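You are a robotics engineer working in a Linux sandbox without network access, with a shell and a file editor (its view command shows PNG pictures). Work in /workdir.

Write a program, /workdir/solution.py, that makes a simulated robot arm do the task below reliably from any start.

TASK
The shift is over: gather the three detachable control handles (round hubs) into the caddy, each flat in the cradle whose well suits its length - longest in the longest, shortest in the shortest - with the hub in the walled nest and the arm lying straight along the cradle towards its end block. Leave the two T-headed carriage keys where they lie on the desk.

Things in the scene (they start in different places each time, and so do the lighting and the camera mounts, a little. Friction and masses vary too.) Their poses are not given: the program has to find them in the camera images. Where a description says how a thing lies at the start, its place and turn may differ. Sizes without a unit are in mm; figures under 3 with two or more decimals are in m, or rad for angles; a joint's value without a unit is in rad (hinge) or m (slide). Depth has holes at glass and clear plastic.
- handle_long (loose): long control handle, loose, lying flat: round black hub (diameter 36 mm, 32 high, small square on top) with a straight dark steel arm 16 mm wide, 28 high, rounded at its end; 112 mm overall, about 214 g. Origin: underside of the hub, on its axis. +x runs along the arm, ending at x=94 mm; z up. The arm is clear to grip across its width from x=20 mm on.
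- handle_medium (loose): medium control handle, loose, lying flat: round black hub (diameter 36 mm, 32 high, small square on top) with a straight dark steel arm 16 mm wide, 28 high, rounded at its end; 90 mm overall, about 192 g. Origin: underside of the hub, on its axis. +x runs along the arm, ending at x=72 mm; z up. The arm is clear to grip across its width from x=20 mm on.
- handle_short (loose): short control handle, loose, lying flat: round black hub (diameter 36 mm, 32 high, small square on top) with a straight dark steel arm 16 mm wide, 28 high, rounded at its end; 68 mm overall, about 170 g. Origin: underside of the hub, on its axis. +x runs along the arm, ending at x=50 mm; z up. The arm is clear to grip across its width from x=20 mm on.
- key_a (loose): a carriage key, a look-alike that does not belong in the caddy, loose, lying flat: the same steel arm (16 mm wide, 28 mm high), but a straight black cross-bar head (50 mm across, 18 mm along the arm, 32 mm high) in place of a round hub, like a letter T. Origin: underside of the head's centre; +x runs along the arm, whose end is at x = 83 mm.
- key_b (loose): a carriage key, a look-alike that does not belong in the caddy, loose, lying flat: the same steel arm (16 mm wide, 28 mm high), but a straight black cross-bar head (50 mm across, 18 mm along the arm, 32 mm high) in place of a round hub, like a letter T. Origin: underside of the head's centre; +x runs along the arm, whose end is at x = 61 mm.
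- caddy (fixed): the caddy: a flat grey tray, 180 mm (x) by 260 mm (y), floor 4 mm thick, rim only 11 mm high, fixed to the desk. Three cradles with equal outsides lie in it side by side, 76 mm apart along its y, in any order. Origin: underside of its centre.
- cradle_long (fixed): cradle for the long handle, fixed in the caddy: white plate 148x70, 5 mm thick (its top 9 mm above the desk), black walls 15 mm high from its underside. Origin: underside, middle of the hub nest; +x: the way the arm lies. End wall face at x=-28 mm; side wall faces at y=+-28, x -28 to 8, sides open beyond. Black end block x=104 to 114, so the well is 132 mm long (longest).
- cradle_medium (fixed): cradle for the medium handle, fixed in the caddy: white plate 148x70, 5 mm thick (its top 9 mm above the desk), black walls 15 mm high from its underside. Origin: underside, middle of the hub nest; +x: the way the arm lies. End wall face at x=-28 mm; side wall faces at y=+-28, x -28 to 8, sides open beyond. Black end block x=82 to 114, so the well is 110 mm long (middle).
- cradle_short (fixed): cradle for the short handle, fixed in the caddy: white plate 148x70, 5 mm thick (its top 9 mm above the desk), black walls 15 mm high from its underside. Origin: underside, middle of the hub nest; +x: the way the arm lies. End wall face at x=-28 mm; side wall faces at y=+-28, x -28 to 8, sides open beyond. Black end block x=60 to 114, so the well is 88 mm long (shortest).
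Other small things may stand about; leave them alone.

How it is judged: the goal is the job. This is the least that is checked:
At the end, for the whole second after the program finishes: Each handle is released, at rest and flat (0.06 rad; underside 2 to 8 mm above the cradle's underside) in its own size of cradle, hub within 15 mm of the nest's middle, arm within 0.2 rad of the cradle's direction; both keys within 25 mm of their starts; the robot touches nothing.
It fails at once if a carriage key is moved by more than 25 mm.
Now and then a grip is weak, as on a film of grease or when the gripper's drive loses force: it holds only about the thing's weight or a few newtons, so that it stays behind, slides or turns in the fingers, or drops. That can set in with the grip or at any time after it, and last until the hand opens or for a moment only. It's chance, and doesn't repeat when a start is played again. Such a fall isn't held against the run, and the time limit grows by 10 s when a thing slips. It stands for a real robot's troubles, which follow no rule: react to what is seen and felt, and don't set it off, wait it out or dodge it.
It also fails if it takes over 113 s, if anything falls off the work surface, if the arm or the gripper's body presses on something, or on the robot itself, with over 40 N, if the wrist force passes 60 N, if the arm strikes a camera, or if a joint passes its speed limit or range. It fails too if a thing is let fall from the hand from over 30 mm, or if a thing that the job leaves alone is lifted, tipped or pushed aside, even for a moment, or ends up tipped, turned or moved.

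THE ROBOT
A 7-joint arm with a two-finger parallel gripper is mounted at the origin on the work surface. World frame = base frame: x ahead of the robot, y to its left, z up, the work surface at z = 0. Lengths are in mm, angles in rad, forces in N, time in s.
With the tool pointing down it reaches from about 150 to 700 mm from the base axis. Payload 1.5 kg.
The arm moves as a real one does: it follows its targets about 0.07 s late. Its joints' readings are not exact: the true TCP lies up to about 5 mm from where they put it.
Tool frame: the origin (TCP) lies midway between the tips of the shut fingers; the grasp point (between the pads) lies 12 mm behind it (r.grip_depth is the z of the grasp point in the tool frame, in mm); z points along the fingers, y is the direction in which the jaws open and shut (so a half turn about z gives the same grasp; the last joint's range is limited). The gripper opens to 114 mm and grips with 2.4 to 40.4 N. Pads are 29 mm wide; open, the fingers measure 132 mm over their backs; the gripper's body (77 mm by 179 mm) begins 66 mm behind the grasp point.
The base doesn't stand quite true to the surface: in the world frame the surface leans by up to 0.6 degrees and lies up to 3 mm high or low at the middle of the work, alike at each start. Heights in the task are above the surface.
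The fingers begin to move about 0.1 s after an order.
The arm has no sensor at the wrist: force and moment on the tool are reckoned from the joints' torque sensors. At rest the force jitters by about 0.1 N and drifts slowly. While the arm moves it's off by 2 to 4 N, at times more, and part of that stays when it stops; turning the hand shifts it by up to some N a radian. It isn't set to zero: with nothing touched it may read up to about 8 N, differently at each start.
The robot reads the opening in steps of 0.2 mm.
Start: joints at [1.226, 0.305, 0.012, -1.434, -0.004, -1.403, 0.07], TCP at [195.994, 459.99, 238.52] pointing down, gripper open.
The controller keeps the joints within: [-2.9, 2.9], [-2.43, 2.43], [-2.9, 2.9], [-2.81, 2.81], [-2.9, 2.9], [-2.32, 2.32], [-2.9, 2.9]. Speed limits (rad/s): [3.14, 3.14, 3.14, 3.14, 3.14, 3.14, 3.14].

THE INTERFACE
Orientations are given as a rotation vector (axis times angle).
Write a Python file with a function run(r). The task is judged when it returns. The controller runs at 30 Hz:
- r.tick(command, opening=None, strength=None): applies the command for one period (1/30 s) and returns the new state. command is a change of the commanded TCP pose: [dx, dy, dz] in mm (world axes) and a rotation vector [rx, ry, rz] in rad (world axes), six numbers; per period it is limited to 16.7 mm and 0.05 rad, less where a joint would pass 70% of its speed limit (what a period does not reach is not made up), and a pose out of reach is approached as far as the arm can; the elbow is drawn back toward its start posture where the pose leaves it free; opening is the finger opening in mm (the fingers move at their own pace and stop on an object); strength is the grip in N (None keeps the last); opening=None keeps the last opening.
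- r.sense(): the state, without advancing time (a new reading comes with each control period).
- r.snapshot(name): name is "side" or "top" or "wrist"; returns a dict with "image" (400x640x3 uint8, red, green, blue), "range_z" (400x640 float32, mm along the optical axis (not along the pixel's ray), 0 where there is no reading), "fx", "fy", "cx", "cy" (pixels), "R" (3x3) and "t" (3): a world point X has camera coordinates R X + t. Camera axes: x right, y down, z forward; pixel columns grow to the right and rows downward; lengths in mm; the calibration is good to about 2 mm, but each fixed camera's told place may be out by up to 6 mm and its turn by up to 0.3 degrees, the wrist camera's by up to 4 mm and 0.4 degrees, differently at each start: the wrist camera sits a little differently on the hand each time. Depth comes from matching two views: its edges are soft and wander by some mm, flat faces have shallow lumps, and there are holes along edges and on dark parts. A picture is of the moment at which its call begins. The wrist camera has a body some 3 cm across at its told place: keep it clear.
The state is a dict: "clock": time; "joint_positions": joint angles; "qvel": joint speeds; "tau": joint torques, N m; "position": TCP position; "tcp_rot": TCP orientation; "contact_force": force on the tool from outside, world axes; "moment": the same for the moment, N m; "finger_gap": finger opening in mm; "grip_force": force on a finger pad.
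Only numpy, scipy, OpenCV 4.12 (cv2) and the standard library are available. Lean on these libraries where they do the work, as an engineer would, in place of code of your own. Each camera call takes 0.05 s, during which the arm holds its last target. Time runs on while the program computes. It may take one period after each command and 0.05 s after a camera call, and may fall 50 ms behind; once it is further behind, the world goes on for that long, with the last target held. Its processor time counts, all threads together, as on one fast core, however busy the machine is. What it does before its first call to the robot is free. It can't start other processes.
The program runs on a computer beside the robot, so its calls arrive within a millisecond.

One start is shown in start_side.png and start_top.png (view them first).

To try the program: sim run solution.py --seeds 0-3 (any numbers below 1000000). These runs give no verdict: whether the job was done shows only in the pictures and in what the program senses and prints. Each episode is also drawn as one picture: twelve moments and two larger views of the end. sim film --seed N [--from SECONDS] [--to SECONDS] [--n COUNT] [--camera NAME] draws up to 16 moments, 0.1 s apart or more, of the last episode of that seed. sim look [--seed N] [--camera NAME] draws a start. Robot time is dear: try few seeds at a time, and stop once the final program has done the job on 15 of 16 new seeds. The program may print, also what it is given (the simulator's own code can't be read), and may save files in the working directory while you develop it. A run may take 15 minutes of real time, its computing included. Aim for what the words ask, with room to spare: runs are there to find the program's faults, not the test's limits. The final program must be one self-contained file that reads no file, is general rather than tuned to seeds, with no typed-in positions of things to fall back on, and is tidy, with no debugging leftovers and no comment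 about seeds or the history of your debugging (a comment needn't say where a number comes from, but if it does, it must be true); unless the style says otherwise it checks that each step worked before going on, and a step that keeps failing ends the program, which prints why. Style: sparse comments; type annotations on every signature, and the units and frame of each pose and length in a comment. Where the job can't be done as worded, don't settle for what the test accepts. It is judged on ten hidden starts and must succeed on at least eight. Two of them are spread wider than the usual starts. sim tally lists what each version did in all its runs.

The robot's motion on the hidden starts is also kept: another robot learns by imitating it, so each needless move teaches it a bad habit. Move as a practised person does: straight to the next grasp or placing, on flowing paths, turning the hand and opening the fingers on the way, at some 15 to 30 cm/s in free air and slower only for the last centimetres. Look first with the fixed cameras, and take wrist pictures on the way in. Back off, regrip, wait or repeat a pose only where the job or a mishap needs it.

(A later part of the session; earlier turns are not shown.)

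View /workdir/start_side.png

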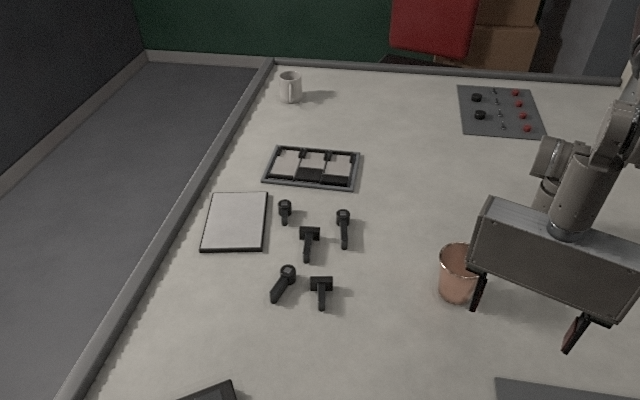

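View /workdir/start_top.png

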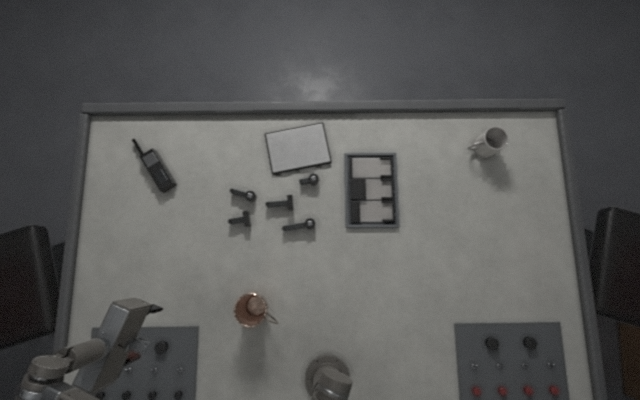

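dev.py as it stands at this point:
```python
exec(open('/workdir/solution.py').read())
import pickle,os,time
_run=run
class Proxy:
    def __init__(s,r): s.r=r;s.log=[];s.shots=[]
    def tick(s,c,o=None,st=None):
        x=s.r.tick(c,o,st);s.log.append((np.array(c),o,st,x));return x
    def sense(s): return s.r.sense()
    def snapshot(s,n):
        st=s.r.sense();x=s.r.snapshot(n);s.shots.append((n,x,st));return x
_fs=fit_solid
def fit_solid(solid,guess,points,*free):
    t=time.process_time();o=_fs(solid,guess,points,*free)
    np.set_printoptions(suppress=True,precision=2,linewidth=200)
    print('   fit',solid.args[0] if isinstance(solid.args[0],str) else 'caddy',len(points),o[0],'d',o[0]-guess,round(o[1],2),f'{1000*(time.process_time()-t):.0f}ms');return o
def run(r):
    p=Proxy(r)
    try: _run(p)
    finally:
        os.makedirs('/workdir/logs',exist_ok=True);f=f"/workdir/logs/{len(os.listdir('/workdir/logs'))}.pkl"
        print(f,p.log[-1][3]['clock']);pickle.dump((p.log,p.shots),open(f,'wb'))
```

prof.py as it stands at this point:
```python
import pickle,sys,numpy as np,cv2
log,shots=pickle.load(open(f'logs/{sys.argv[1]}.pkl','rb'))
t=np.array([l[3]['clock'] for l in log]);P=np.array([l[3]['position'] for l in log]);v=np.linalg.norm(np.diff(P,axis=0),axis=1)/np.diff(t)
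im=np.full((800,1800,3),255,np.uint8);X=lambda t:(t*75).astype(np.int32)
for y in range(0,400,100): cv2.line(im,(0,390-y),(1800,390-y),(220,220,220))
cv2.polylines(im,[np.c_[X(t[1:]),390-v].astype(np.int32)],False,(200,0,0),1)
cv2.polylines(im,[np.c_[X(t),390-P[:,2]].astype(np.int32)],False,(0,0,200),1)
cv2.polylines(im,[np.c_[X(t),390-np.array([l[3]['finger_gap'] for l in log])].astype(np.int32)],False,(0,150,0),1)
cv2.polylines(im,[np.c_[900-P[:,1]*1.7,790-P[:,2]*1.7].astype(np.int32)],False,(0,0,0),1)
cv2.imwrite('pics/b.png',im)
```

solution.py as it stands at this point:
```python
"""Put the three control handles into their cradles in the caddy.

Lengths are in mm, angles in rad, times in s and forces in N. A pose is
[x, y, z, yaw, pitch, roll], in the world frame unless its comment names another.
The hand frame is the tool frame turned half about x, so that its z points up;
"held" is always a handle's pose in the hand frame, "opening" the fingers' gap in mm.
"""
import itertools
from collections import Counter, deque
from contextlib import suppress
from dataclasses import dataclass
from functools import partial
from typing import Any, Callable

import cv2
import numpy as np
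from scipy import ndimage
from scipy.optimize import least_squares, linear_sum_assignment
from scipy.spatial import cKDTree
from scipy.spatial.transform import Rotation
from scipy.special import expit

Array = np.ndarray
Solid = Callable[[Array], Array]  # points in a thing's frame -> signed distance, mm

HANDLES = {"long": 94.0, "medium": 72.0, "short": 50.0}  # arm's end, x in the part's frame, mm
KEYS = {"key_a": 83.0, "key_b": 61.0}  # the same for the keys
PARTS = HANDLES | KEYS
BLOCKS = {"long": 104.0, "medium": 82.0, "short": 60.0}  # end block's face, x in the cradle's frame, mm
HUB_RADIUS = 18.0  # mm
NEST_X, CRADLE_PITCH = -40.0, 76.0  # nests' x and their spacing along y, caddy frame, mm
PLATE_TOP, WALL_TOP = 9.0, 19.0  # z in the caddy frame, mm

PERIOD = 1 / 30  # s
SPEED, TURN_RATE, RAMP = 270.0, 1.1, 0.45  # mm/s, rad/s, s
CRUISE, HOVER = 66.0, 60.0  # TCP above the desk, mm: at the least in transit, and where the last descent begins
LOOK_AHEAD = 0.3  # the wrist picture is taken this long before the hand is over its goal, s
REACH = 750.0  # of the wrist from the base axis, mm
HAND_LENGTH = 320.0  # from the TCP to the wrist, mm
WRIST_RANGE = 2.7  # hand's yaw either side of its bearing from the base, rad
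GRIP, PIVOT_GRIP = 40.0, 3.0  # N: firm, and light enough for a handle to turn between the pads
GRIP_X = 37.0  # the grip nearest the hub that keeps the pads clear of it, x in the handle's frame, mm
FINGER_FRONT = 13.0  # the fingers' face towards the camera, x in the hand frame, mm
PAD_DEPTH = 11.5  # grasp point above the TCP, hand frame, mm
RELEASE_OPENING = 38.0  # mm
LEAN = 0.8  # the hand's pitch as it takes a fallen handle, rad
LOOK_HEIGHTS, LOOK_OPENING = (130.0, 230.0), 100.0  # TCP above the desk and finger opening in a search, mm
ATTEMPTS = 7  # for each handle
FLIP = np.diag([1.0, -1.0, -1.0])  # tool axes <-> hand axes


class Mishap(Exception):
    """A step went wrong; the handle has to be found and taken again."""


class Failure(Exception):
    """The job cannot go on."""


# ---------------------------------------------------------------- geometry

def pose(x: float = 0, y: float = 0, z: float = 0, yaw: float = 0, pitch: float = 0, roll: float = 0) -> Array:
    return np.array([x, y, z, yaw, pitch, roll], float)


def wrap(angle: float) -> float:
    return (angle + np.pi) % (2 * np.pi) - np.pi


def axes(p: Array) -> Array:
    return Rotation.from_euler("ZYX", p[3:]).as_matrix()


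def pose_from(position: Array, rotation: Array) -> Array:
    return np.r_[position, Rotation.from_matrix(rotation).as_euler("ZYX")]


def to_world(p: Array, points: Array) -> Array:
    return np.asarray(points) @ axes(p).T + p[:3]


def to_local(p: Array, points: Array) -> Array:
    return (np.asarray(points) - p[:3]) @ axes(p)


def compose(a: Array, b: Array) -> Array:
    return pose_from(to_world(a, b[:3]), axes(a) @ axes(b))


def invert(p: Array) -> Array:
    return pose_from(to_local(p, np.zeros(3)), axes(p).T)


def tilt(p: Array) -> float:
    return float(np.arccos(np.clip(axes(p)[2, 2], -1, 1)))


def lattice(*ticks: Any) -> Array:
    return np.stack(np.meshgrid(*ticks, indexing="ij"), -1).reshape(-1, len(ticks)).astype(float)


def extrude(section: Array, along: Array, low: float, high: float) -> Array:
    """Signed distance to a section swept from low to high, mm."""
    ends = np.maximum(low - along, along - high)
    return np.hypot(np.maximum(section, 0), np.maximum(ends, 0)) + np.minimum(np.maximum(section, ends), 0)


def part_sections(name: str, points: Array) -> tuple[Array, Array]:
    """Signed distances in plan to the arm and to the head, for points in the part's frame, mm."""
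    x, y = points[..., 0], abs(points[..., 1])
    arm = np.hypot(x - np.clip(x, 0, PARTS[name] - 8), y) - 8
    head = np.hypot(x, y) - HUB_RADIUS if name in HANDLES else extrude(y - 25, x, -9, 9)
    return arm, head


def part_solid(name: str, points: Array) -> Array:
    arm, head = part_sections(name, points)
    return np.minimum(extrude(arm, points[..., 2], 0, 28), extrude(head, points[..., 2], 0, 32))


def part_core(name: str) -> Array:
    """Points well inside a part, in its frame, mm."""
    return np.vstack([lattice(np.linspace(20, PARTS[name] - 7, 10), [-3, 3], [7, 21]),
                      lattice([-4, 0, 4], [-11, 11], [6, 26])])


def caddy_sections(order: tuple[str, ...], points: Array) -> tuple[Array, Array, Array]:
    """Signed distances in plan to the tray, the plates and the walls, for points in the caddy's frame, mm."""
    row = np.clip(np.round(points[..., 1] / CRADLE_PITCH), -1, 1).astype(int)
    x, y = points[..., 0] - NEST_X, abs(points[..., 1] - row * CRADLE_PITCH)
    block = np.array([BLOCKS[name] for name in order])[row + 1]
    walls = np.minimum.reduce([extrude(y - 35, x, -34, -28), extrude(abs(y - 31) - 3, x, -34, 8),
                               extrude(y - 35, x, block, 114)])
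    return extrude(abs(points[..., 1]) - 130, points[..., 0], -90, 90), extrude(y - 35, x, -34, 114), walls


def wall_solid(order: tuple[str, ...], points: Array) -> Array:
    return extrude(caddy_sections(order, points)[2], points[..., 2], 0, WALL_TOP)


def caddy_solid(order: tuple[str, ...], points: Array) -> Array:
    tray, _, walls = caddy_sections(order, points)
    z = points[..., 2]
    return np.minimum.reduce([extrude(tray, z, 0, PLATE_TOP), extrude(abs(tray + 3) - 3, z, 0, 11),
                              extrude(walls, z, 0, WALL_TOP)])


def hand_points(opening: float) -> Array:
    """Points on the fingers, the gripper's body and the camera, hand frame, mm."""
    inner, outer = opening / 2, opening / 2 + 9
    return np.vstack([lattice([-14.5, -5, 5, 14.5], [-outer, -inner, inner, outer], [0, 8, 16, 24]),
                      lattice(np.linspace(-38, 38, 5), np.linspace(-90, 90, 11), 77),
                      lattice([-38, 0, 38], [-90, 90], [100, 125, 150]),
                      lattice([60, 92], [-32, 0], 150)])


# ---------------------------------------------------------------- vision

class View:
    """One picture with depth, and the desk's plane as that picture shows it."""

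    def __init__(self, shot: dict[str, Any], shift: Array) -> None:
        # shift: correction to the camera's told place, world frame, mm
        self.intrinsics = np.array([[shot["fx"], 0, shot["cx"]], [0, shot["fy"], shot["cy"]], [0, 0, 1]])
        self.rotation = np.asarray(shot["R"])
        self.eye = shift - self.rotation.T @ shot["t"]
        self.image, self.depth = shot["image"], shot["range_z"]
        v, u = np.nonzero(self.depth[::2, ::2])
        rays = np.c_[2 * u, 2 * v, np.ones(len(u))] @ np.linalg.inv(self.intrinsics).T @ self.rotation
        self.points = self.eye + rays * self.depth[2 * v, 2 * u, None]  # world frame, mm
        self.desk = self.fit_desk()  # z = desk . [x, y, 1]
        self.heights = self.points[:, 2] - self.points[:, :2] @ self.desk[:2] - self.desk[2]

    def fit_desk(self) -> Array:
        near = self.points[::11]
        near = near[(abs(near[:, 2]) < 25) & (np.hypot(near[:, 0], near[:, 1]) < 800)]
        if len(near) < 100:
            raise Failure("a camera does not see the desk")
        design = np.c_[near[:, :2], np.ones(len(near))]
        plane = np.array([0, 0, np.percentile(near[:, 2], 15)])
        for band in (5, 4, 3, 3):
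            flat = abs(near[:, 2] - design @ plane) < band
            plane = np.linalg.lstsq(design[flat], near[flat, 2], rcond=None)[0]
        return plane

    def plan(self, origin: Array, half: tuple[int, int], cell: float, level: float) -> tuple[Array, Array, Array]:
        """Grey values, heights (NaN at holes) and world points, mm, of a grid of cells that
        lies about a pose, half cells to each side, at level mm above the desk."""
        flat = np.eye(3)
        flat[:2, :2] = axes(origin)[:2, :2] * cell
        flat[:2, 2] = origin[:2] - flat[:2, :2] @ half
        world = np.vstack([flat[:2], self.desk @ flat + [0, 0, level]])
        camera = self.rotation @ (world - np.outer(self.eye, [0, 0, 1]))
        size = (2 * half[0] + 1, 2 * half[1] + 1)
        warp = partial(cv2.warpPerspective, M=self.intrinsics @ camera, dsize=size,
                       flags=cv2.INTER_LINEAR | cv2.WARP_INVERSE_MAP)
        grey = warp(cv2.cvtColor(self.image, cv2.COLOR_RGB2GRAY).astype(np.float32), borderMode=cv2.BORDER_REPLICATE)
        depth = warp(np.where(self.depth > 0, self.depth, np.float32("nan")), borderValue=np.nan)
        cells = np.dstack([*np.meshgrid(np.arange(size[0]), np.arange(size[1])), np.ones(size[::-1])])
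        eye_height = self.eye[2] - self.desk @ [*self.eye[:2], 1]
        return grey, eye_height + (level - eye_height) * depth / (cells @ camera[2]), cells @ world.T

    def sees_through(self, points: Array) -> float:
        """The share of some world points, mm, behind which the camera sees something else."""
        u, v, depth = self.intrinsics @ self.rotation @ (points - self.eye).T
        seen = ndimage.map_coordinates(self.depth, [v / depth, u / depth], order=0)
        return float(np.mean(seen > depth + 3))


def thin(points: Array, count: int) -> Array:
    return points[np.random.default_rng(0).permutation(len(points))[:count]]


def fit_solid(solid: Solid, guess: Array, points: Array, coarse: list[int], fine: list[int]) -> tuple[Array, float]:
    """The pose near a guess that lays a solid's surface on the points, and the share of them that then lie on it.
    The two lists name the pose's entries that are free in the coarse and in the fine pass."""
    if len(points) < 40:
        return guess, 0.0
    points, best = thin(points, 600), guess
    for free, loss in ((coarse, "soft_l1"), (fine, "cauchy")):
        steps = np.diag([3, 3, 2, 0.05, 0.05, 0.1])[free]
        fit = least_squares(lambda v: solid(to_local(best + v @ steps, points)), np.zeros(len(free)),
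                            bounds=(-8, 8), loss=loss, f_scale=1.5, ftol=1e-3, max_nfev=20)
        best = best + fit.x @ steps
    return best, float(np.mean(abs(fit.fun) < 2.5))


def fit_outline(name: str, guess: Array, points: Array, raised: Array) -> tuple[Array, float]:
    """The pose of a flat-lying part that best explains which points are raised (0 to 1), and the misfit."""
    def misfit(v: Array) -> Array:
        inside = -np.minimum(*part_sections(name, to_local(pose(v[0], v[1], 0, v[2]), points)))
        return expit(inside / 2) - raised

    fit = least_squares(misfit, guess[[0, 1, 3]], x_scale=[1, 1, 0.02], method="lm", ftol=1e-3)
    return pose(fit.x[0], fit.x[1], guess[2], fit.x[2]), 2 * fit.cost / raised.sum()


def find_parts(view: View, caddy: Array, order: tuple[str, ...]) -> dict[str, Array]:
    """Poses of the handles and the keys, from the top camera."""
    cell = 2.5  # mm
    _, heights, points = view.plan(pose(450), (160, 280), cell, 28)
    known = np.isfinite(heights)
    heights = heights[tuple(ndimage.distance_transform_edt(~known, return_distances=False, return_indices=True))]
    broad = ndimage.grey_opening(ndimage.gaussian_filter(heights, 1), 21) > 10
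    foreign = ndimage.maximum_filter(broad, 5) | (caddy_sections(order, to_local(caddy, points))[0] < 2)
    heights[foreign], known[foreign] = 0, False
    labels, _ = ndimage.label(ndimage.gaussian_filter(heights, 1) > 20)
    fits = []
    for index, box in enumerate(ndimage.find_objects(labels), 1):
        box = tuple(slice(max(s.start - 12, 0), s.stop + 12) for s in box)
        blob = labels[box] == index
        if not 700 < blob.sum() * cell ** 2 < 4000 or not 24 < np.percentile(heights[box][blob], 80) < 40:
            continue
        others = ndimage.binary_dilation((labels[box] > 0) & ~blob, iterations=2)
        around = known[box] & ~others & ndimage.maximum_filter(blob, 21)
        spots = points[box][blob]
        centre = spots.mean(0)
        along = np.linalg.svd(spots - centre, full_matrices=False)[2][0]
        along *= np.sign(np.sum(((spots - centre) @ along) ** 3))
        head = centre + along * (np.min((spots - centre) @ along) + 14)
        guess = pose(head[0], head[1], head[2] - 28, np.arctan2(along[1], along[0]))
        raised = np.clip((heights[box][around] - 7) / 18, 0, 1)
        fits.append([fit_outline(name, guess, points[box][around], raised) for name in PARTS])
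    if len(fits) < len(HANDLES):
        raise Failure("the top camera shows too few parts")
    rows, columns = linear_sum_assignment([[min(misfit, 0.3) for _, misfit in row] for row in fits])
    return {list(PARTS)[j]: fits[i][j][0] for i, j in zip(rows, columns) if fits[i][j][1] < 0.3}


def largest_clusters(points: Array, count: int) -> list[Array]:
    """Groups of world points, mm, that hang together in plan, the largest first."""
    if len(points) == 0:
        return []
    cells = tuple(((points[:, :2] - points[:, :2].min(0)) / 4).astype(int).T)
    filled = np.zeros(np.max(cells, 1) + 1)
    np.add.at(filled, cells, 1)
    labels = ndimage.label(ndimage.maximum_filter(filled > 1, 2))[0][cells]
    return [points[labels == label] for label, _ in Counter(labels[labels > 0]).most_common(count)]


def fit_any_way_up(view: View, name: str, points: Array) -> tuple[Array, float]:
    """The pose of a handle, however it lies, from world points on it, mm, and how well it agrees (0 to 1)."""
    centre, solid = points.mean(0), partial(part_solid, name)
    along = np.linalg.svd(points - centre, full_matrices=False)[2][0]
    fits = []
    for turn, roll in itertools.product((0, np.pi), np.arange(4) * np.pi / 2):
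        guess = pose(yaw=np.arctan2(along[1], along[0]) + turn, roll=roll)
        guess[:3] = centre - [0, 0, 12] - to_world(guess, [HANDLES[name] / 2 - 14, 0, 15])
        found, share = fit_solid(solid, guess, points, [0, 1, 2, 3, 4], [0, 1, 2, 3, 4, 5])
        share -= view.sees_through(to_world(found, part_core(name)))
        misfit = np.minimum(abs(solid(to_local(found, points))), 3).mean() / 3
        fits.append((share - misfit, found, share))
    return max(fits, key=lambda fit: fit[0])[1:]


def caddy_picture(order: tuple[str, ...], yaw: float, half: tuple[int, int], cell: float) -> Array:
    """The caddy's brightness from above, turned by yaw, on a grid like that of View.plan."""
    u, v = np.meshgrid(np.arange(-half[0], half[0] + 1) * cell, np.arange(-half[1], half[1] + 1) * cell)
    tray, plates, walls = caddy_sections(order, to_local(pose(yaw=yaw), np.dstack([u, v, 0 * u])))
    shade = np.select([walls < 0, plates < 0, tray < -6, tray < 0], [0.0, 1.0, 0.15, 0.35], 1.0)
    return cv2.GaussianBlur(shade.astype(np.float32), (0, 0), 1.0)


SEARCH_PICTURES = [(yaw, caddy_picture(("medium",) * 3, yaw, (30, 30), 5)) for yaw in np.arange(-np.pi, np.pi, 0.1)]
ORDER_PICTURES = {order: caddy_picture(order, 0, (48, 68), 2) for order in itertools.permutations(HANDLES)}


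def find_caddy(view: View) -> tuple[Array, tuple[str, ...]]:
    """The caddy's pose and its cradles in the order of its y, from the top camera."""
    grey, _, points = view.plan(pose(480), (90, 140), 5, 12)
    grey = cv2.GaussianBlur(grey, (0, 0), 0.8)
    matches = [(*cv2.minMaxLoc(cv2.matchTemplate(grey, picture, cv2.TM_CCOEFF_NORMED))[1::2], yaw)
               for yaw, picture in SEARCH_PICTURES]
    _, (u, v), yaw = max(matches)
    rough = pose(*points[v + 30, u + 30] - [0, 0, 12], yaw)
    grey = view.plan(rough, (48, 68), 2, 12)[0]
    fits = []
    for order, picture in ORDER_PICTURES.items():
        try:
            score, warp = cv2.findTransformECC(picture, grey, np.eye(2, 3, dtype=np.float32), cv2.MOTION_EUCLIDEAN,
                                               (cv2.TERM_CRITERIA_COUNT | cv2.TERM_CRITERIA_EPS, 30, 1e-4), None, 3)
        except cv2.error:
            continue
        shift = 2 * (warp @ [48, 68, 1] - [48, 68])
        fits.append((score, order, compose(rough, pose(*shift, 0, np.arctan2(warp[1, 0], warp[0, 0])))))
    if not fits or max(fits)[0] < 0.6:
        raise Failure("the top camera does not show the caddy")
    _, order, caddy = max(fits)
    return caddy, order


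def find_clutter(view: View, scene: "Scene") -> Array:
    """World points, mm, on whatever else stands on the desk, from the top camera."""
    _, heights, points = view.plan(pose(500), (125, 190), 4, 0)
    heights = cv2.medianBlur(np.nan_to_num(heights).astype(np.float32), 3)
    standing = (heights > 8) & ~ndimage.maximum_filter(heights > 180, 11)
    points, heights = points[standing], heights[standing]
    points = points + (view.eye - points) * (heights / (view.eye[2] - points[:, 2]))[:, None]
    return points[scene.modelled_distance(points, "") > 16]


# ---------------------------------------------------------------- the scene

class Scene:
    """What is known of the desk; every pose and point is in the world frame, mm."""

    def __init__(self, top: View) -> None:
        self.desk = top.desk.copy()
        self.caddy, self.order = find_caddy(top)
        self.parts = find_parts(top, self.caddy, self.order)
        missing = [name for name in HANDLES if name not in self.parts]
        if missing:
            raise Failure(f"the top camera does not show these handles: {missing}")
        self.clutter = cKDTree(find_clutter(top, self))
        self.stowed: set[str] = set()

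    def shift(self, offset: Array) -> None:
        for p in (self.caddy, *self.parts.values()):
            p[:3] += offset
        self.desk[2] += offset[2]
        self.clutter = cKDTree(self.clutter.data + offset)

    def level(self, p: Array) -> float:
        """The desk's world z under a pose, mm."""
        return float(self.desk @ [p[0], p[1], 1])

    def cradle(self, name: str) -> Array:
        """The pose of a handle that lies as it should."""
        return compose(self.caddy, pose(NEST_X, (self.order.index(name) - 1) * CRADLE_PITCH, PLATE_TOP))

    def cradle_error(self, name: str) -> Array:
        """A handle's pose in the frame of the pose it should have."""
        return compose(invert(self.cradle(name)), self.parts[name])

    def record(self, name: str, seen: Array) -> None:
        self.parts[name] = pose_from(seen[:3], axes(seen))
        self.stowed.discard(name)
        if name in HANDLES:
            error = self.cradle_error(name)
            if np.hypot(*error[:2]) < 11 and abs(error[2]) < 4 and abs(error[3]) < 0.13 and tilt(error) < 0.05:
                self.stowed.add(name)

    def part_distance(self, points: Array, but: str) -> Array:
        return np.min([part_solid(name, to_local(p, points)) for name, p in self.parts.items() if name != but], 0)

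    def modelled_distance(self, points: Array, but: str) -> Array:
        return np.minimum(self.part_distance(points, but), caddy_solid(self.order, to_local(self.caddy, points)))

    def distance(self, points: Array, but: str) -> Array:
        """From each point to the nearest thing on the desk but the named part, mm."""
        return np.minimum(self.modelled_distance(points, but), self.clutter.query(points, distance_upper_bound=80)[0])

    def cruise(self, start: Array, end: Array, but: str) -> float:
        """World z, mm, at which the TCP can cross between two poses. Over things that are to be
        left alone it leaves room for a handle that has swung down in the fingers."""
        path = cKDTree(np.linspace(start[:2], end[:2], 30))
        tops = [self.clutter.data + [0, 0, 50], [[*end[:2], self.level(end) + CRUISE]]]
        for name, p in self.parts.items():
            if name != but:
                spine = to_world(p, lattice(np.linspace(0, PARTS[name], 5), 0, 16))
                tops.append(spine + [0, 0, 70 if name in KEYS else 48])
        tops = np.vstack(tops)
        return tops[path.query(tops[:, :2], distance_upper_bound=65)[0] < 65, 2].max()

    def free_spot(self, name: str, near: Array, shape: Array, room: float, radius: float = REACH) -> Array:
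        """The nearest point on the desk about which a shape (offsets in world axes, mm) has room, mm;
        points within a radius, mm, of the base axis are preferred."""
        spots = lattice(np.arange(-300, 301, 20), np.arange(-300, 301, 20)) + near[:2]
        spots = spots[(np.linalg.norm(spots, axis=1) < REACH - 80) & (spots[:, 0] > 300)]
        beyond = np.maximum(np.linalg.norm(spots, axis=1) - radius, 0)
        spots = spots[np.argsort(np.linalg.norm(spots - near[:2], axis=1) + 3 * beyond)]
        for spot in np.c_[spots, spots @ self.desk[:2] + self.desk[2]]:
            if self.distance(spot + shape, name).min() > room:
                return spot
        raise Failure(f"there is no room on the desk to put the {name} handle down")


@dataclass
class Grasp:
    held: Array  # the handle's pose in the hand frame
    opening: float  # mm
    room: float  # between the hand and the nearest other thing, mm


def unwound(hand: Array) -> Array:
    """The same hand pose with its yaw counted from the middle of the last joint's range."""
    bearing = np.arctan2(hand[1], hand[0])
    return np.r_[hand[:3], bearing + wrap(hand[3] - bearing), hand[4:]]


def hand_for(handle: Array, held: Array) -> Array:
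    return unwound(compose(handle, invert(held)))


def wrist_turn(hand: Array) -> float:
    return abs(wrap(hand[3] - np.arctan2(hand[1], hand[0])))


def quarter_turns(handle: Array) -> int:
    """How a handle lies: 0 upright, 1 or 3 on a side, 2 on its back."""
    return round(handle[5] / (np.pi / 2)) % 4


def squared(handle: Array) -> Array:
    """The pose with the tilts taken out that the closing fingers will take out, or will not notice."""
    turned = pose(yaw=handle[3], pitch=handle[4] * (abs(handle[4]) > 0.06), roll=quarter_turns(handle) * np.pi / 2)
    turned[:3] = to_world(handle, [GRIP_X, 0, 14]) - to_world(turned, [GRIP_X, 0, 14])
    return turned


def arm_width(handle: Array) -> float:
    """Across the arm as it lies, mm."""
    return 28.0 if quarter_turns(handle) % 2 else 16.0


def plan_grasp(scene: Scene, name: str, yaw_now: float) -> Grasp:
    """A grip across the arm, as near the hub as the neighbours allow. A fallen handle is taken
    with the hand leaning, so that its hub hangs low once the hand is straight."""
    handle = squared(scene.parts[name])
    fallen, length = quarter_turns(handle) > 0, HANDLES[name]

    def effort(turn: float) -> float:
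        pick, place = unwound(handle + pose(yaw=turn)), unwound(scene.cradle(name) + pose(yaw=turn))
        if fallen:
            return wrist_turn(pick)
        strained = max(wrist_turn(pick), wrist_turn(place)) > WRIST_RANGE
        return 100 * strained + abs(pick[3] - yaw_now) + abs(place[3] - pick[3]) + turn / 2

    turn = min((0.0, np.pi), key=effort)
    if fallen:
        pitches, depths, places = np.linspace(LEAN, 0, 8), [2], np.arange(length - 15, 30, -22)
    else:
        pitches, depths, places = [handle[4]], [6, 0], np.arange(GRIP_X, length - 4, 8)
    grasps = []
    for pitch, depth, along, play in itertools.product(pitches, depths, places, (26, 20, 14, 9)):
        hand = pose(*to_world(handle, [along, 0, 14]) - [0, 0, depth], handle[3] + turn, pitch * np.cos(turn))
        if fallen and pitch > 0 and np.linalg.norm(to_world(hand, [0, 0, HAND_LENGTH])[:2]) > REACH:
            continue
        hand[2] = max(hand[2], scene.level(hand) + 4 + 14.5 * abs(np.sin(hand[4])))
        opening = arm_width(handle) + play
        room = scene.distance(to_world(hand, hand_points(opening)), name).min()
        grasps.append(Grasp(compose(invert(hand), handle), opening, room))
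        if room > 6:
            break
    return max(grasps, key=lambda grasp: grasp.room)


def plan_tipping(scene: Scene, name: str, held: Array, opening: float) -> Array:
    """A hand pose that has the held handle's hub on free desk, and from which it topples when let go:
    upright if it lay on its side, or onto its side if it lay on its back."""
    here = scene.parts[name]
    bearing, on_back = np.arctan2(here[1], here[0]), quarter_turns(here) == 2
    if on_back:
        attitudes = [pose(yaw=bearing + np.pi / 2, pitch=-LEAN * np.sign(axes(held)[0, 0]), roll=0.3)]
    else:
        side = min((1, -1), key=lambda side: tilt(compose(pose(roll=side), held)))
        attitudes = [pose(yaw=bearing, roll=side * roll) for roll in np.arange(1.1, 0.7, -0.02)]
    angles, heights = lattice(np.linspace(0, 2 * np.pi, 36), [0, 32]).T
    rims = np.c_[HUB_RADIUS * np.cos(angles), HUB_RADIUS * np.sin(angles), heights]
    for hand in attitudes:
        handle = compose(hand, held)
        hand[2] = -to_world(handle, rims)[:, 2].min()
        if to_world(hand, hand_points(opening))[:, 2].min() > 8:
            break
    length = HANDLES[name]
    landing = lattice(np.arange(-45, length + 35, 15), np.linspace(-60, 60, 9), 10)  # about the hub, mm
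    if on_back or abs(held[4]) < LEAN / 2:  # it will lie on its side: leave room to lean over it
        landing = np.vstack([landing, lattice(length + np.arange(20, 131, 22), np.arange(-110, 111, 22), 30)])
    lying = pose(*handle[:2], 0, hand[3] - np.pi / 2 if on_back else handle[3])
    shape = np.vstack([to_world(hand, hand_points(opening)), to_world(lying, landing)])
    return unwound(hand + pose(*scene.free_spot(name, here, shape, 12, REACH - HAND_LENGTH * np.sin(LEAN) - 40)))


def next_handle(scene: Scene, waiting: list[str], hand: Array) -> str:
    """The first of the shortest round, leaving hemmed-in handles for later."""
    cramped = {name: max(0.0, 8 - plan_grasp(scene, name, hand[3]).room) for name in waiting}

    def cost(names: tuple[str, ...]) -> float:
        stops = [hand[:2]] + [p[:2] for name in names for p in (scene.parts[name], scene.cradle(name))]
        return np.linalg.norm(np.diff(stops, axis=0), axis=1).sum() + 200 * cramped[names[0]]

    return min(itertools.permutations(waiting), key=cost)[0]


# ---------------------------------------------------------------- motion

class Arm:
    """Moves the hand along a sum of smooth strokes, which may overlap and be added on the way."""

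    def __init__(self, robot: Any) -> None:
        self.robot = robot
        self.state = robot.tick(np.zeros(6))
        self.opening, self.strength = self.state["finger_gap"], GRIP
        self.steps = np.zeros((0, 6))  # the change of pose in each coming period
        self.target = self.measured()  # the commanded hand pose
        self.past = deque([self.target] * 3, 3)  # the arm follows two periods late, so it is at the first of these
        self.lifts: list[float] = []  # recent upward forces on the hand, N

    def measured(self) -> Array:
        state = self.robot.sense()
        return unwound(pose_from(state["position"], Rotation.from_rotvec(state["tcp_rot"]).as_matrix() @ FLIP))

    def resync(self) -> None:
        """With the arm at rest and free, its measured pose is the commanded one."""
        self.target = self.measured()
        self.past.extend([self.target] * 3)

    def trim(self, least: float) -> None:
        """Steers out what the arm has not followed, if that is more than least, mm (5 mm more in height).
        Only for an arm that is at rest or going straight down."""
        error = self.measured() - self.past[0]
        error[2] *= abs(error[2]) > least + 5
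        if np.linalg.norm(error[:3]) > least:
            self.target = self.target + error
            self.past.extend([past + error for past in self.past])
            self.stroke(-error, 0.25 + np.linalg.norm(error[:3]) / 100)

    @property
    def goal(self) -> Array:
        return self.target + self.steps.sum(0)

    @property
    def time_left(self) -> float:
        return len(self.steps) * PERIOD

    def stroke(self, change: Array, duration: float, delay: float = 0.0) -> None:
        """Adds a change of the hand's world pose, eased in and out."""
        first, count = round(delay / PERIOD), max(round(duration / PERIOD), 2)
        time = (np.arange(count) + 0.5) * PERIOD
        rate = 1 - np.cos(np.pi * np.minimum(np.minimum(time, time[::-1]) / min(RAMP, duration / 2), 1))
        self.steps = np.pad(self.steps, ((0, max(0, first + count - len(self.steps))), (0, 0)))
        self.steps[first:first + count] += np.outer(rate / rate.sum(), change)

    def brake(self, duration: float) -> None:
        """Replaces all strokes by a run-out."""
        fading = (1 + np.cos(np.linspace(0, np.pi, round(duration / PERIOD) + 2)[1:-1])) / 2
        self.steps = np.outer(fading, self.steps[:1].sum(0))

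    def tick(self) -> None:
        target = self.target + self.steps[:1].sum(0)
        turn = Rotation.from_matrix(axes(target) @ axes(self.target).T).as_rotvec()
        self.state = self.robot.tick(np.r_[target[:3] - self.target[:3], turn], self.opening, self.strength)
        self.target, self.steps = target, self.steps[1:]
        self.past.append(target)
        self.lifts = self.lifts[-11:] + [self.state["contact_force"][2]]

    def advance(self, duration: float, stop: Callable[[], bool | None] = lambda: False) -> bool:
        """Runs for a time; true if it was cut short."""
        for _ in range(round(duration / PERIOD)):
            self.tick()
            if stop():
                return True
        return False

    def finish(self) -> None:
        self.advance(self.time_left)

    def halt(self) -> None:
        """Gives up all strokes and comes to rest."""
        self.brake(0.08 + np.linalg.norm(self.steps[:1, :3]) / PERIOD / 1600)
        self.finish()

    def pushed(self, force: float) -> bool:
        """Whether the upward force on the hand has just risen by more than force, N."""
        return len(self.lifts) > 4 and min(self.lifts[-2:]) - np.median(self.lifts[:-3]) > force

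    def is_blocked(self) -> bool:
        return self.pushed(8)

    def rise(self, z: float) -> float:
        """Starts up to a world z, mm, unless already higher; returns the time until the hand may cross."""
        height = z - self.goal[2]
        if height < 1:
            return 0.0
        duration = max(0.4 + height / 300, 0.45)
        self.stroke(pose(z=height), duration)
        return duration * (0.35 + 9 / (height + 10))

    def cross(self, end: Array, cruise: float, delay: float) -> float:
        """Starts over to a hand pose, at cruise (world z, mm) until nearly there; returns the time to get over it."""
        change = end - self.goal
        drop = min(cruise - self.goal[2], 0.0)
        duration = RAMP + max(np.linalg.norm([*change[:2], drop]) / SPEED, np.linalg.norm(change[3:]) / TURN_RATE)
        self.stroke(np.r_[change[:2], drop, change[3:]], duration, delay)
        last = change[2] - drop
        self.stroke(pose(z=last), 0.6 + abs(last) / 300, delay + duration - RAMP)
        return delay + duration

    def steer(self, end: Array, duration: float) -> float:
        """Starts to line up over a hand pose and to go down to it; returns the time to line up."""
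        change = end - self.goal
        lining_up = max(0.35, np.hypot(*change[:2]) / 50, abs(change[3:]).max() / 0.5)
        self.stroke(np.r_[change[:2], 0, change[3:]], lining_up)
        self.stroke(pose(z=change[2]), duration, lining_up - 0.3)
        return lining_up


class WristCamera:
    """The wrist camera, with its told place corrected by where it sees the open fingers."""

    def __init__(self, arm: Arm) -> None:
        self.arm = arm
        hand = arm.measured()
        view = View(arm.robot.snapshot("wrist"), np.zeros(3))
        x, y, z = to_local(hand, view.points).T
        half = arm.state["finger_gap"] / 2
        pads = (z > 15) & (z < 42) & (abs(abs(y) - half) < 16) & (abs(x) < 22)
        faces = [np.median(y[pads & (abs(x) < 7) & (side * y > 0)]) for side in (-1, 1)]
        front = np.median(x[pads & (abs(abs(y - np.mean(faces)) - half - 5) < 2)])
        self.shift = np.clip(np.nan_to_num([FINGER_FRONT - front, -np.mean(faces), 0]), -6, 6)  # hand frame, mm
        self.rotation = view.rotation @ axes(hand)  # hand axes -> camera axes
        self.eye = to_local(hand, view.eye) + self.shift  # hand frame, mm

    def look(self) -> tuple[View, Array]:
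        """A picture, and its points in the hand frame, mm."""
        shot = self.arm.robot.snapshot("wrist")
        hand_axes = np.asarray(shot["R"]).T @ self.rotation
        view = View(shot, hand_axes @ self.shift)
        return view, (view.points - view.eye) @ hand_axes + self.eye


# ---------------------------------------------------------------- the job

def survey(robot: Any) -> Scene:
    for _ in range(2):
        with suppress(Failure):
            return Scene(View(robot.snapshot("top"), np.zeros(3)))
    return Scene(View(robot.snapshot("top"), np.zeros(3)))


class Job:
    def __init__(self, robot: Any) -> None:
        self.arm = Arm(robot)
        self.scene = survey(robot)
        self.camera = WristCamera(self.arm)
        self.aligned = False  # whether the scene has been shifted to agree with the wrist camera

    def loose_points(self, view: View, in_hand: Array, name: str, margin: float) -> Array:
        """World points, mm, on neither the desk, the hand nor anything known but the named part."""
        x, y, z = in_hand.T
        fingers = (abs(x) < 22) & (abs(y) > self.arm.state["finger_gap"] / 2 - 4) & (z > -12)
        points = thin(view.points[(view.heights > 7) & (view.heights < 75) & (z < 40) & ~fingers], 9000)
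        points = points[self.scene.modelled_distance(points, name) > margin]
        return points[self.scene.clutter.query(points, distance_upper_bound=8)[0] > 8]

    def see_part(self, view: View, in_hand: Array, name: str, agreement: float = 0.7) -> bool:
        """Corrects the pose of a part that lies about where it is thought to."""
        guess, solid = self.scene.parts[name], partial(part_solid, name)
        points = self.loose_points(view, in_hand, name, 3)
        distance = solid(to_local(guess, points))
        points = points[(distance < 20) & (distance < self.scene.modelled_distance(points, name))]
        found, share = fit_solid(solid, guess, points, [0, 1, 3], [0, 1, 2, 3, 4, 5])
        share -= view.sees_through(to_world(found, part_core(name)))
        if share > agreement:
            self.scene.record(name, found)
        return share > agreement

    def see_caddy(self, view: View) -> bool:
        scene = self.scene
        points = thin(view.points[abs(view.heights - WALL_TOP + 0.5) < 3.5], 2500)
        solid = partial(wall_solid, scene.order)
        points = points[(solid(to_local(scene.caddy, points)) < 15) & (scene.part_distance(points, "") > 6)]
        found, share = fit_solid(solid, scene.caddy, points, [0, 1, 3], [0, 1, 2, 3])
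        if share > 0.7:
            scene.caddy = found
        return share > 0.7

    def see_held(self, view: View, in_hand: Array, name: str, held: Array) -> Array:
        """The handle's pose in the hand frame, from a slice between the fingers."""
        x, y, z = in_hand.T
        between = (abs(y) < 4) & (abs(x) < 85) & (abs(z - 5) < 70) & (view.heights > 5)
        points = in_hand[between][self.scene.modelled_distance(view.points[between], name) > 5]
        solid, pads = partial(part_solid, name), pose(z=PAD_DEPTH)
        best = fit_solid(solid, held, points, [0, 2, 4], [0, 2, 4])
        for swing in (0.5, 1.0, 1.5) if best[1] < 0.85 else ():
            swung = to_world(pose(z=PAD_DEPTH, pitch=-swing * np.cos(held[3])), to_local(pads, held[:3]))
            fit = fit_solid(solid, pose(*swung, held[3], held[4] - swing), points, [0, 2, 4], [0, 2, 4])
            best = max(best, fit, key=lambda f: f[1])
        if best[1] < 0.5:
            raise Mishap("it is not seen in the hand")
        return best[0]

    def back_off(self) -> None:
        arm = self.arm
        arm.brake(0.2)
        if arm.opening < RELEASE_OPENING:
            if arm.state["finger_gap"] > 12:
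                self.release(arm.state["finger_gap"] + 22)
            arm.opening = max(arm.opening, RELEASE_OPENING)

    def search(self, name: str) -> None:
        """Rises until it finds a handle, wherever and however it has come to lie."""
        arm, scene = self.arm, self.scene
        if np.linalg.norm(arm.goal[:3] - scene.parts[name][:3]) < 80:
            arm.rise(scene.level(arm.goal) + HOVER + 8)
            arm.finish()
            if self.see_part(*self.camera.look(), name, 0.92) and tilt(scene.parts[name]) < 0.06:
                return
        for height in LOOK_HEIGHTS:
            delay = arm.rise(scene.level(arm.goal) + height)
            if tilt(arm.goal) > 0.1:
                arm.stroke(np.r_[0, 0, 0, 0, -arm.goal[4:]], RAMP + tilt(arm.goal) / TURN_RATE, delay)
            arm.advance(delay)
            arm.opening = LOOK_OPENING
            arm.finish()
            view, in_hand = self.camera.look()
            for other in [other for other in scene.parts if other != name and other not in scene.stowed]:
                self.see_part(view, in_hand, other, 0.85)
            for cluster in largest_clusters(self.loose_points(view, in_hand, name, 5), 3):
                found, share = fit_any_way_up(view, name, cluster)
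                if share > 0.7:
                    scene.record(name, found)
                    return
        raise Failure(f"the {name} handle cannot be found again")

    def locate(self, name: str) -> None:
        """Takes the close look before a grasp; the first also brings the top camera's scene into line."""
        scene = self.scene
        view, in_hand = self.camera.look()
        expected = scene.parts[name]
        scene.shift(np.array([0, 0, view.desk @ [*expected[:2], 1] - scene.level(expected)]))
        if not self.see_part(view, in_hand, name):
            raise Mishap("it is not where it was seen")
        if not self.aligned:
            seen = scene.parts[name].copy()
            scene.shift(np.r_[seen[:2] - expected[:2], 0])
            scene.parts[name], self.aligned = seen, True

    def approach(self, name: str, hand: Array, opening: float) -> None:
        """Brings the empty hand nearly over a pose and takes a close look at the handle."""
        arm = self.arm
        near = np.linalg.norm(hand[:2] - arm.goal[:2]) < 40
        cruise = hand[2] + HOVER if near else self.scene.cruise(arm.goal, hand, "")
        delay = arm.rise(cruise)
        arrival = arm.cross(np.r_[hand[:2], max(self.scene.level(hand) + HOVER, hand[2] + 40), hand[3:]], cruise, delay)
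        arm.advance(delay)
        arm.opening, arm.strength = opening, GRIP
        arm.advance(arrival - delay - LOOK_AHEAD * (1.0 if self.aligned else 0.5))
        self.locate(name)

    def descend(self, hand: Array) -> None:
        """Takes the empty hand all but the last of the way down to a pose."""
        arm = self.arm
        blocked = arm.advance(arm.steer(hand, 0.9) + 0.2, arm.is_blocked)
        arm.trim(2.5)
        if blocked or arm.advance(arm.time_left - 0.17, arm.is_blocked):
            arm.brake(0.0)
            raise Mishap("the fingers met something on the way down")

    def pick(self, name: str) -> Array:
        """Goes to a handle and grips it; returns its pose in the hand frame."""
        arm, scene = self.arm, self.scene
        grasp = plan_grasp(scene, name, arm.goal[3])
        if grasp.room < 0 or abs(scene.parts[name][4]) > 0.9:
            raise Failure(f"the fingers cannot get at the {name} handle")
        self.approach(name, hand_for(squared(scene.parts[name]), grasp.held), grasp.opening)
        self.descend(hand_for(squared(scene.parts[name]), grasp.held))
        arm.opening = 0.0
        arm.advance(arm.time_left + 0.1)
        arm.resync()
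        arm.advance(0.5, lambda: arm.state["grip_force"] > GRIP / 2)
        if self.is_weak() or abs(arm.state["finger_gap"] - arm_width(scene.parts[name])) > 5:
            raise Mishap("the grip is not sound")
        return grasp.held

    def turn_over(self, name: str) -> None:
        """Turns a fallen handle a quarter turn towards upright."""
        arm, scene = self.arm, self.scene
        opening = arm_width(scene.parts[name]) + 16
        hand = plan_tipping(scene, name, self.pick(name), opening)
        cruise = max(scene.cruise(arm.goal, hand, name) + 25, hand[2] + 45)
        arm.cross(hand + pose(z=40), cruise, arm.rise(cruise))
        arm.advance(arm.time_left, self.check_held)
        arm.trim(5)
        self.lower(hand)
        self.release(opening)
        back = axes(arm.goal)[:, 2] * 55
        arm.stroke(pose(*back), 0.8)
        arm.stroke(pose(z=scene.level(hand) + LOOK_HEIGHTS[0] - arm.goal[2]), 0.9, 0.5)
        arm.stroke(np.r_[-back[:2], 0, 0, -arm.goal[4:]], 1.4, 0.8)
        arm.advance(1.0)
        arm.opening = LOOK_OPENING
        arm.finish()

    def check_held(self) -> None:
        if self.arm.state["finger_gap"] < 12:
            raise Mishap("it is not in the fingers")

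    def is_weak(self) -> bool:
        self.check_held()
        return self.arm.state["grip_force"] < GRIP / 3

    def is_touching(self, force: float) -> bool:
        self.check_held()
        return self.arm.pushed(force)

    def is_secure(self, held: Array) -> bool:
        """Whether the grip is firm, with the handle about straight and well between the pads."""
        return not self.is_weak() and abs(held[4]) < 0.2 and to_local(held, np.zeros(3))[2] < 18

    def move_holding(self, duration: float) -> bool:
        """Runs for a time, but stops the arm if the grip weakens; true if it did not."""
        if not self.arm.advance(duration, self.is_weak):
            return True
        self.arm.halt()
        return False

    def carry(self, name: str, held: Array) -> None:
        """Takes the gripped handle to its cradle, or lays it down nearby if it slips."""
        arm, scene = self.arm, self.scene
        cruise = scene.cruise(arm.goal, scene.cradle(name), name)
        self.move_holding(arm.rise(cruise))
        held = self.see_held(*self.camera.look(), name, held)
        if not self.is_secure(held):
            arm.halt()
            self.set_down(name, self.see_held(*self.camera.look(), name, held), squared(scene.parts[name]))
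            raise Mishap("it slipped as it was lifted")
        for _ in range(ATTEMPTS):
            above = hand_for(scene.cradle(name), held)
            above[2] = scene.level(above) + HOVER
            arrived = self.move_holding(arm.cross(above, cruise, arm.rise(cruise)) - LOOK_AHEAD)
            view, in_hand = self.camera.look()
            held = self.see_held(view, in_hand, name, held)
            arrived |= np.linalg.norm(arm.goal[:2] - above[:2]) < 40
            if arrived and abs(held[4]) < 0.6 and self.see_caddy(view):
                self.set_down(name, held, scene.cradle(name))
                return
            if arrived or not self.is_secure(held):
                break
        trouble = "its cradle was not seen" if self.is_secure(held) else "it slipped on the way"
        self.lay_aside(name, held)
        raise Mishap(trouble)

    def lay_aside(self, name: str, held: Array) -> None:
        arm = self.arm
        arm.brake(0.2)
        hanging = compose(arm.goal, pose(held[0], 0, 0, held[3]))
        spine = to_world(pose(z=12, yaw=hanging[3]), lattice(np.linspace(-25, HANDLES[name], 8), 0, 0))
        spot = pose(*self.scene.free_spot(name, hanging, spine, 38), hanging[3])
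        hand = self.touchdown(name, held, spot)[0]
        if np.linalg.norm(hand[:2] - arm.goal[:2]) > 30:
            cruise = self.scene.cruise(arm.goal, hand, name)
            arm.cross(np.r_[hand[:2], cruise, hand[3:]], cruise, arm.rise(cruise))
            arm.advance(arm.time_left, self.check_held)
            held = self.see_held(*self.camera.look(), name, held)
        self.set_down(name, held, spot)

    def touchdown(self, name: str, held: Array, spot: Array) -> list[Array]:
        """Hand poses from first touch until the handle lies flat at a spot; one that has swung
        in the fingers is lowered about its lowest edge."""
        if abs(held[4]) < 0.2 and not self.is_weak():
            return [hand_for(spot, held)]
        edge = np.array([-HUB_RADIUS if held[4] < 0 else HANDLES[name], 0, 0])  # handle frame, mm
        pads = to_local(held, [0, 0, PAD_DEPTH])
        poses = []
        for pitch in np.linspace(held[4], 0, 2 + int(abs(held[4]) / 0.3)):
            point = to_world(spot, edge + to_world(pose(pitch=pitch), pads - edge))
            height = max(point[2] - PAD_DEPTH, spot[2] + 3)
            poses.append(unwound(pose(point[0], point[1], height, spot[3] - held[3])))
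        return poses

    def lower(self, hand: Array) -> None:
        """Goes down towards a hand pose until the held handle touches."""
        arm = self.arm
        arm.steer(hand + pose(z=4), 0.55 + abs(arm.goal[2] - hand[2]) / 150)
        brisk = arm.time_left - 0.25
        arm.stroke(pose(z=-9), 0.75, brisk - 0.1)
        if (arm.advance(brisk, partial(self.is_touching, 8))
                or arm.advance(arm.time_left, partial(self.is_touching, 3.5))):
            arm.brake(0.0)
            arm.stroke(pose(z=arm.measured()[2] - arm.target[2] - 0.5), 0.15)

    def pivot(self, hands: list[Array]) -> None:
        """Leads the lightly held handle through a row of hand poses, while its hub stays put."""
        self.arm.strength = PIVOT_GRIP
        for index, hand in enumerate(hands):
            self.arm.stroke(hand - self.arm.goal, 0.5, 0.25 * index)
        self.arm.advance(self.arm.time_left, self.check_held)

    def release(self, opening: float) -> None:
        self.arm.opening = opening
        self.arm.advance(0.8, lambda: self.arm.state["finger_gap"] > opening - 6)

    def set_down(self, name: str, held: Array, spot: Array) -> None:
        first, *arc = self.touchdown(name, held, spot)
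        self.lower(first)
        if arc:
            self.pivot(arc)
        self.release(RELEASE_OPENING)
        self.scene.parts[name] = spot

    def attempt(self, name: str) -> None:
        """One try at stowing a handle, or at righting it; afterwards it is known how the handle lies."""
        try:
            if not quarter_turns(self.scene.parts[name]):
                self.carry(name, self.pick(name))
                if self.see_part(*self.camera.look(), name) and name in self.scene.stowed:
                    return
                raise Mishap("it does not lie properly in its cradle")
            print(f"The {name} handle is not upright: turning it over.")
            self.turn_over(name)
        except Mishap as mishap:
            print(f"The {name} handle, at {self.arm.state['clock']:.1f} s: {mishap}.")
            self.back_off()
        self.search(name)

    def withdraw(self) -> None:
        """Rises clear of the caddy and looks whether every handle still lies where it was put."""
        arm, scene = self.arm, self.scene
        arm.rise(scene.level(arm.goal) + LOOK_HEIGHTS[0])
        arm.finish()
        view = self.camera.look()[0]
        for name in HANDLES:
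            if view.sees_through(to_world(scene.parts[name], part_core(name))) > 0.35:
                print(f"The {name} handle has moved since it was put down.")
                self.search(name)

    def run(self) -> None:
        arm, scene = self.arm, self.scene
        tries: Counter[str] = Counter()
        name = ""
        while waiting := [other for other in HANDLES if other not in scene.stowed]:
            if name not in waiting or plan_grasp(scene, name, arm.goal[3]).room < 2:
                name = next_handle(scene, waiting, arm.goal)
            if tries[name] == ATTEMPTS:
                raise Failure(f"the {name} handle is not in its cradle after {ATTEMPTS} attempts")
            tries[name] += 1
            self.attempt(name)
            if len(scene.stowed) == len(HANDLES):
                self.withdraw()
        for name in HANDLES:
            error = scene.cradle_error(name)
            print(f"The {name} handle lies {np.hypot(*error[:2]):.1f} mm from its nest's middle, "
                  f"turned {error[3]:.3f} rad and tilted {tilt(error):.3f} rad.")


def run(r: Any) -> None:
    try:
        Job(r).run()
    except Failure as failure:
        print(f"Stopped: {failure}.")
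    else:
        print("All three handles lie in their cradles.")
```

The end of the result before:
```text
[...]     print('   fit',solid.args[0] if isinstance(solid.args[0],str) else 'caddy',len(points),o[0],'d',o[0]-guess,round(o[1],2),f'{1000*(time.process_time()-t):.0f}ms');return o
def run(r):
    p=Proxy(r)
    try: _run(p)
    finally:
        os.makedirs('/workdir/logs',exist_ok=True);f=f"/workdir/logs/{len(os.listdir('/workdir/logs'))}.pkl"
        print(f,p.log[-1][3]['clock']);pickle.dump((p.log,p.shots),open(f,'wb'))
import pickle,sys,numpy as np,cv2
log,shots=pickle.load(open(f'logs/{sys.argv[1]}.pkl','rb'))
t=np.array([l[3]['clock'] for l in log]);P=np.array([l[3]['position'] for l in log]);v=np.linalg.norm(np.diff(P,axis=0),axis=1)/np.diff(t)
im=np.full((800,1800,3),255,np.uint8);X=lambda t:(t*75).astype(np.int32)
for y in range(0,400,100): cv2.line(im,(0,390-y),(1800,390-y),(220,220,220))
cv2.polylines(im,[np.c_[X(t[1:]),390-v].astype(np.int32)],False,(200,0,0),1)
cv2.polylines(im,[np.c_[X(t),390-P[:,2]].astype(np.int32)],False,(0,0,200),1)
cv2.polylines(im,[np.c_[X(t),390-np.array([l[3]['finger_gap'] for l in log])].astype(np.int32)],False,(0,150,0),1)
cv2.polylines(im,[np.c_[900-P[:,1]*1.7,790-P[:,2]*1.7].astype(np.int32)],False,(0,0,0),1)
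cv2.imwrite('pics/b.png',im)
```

```bash
cd /workdir && sed -i 's/^LOOK_AHEAD = 0.3 /LOOK_AHEAD = 0.2 /; s/LOOK_AHEAD \* (1.0 if self.aligned else 0.5))/LOOK_AHEAD)/; s/# N: firm, and light enough for a handle to turn between the pads/# N: firm, and light enough for the desk to turn a handle between the pads/' solution.py && grep -n "LOOK_AHEAD\|PIVOT_GRIP =" solution.py && sim run dev.py --seeds 34 | grep -v '   fit'; N=$(ls logs | sort -n | tail -1 | cut -d. -f1); python3 prof.py $N
```

View /workdir/pics/b.png

```text
37:LOOK_AHEAD = 0.2  # the wrist picture is taken this long before the hand is over its goal, s
41:GRIP, PIVOT_GRIP = 40.0, 3.0  # N: firm, and light enough for the desk to turn a handle between the pads
778:        arm.advance(arrival - delay - LOOK_AHEAD)
861:            arrived = self.move_holding(arm.cross(above, cruise, arm.rise(cruise)) - LOOK_AHEAD)
seed 34: ran (24.92 s, 0.15 s of it while the program computed)
  peaks (forces smoothed over 0.04 s; joint_speed as a share of its limit): {'wrist_N': 11.17, 'joint_speed': 0.3}
  printed:
    The medium handle, at 17.6 s: it is not seen in the hand.
    The long handle lies 1.3 mm from its nest's middle, turned 0.010 rad and tilted 0.007 rad.
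    The medium handle lies 1.9 mm from its nest's middle, turned -0.012 rad and tilted 0.008 rad.
    The short handle lies 1.5 mm from its nest's middle, turned 0.006 rad and tilted 0.006 rad.
    All three handles lie in their cradles.
    /workdir/logs/68.pkl 23.5667
seed 34 drawn, picture: /workdir/pics/film_82_34.png
1 run
```

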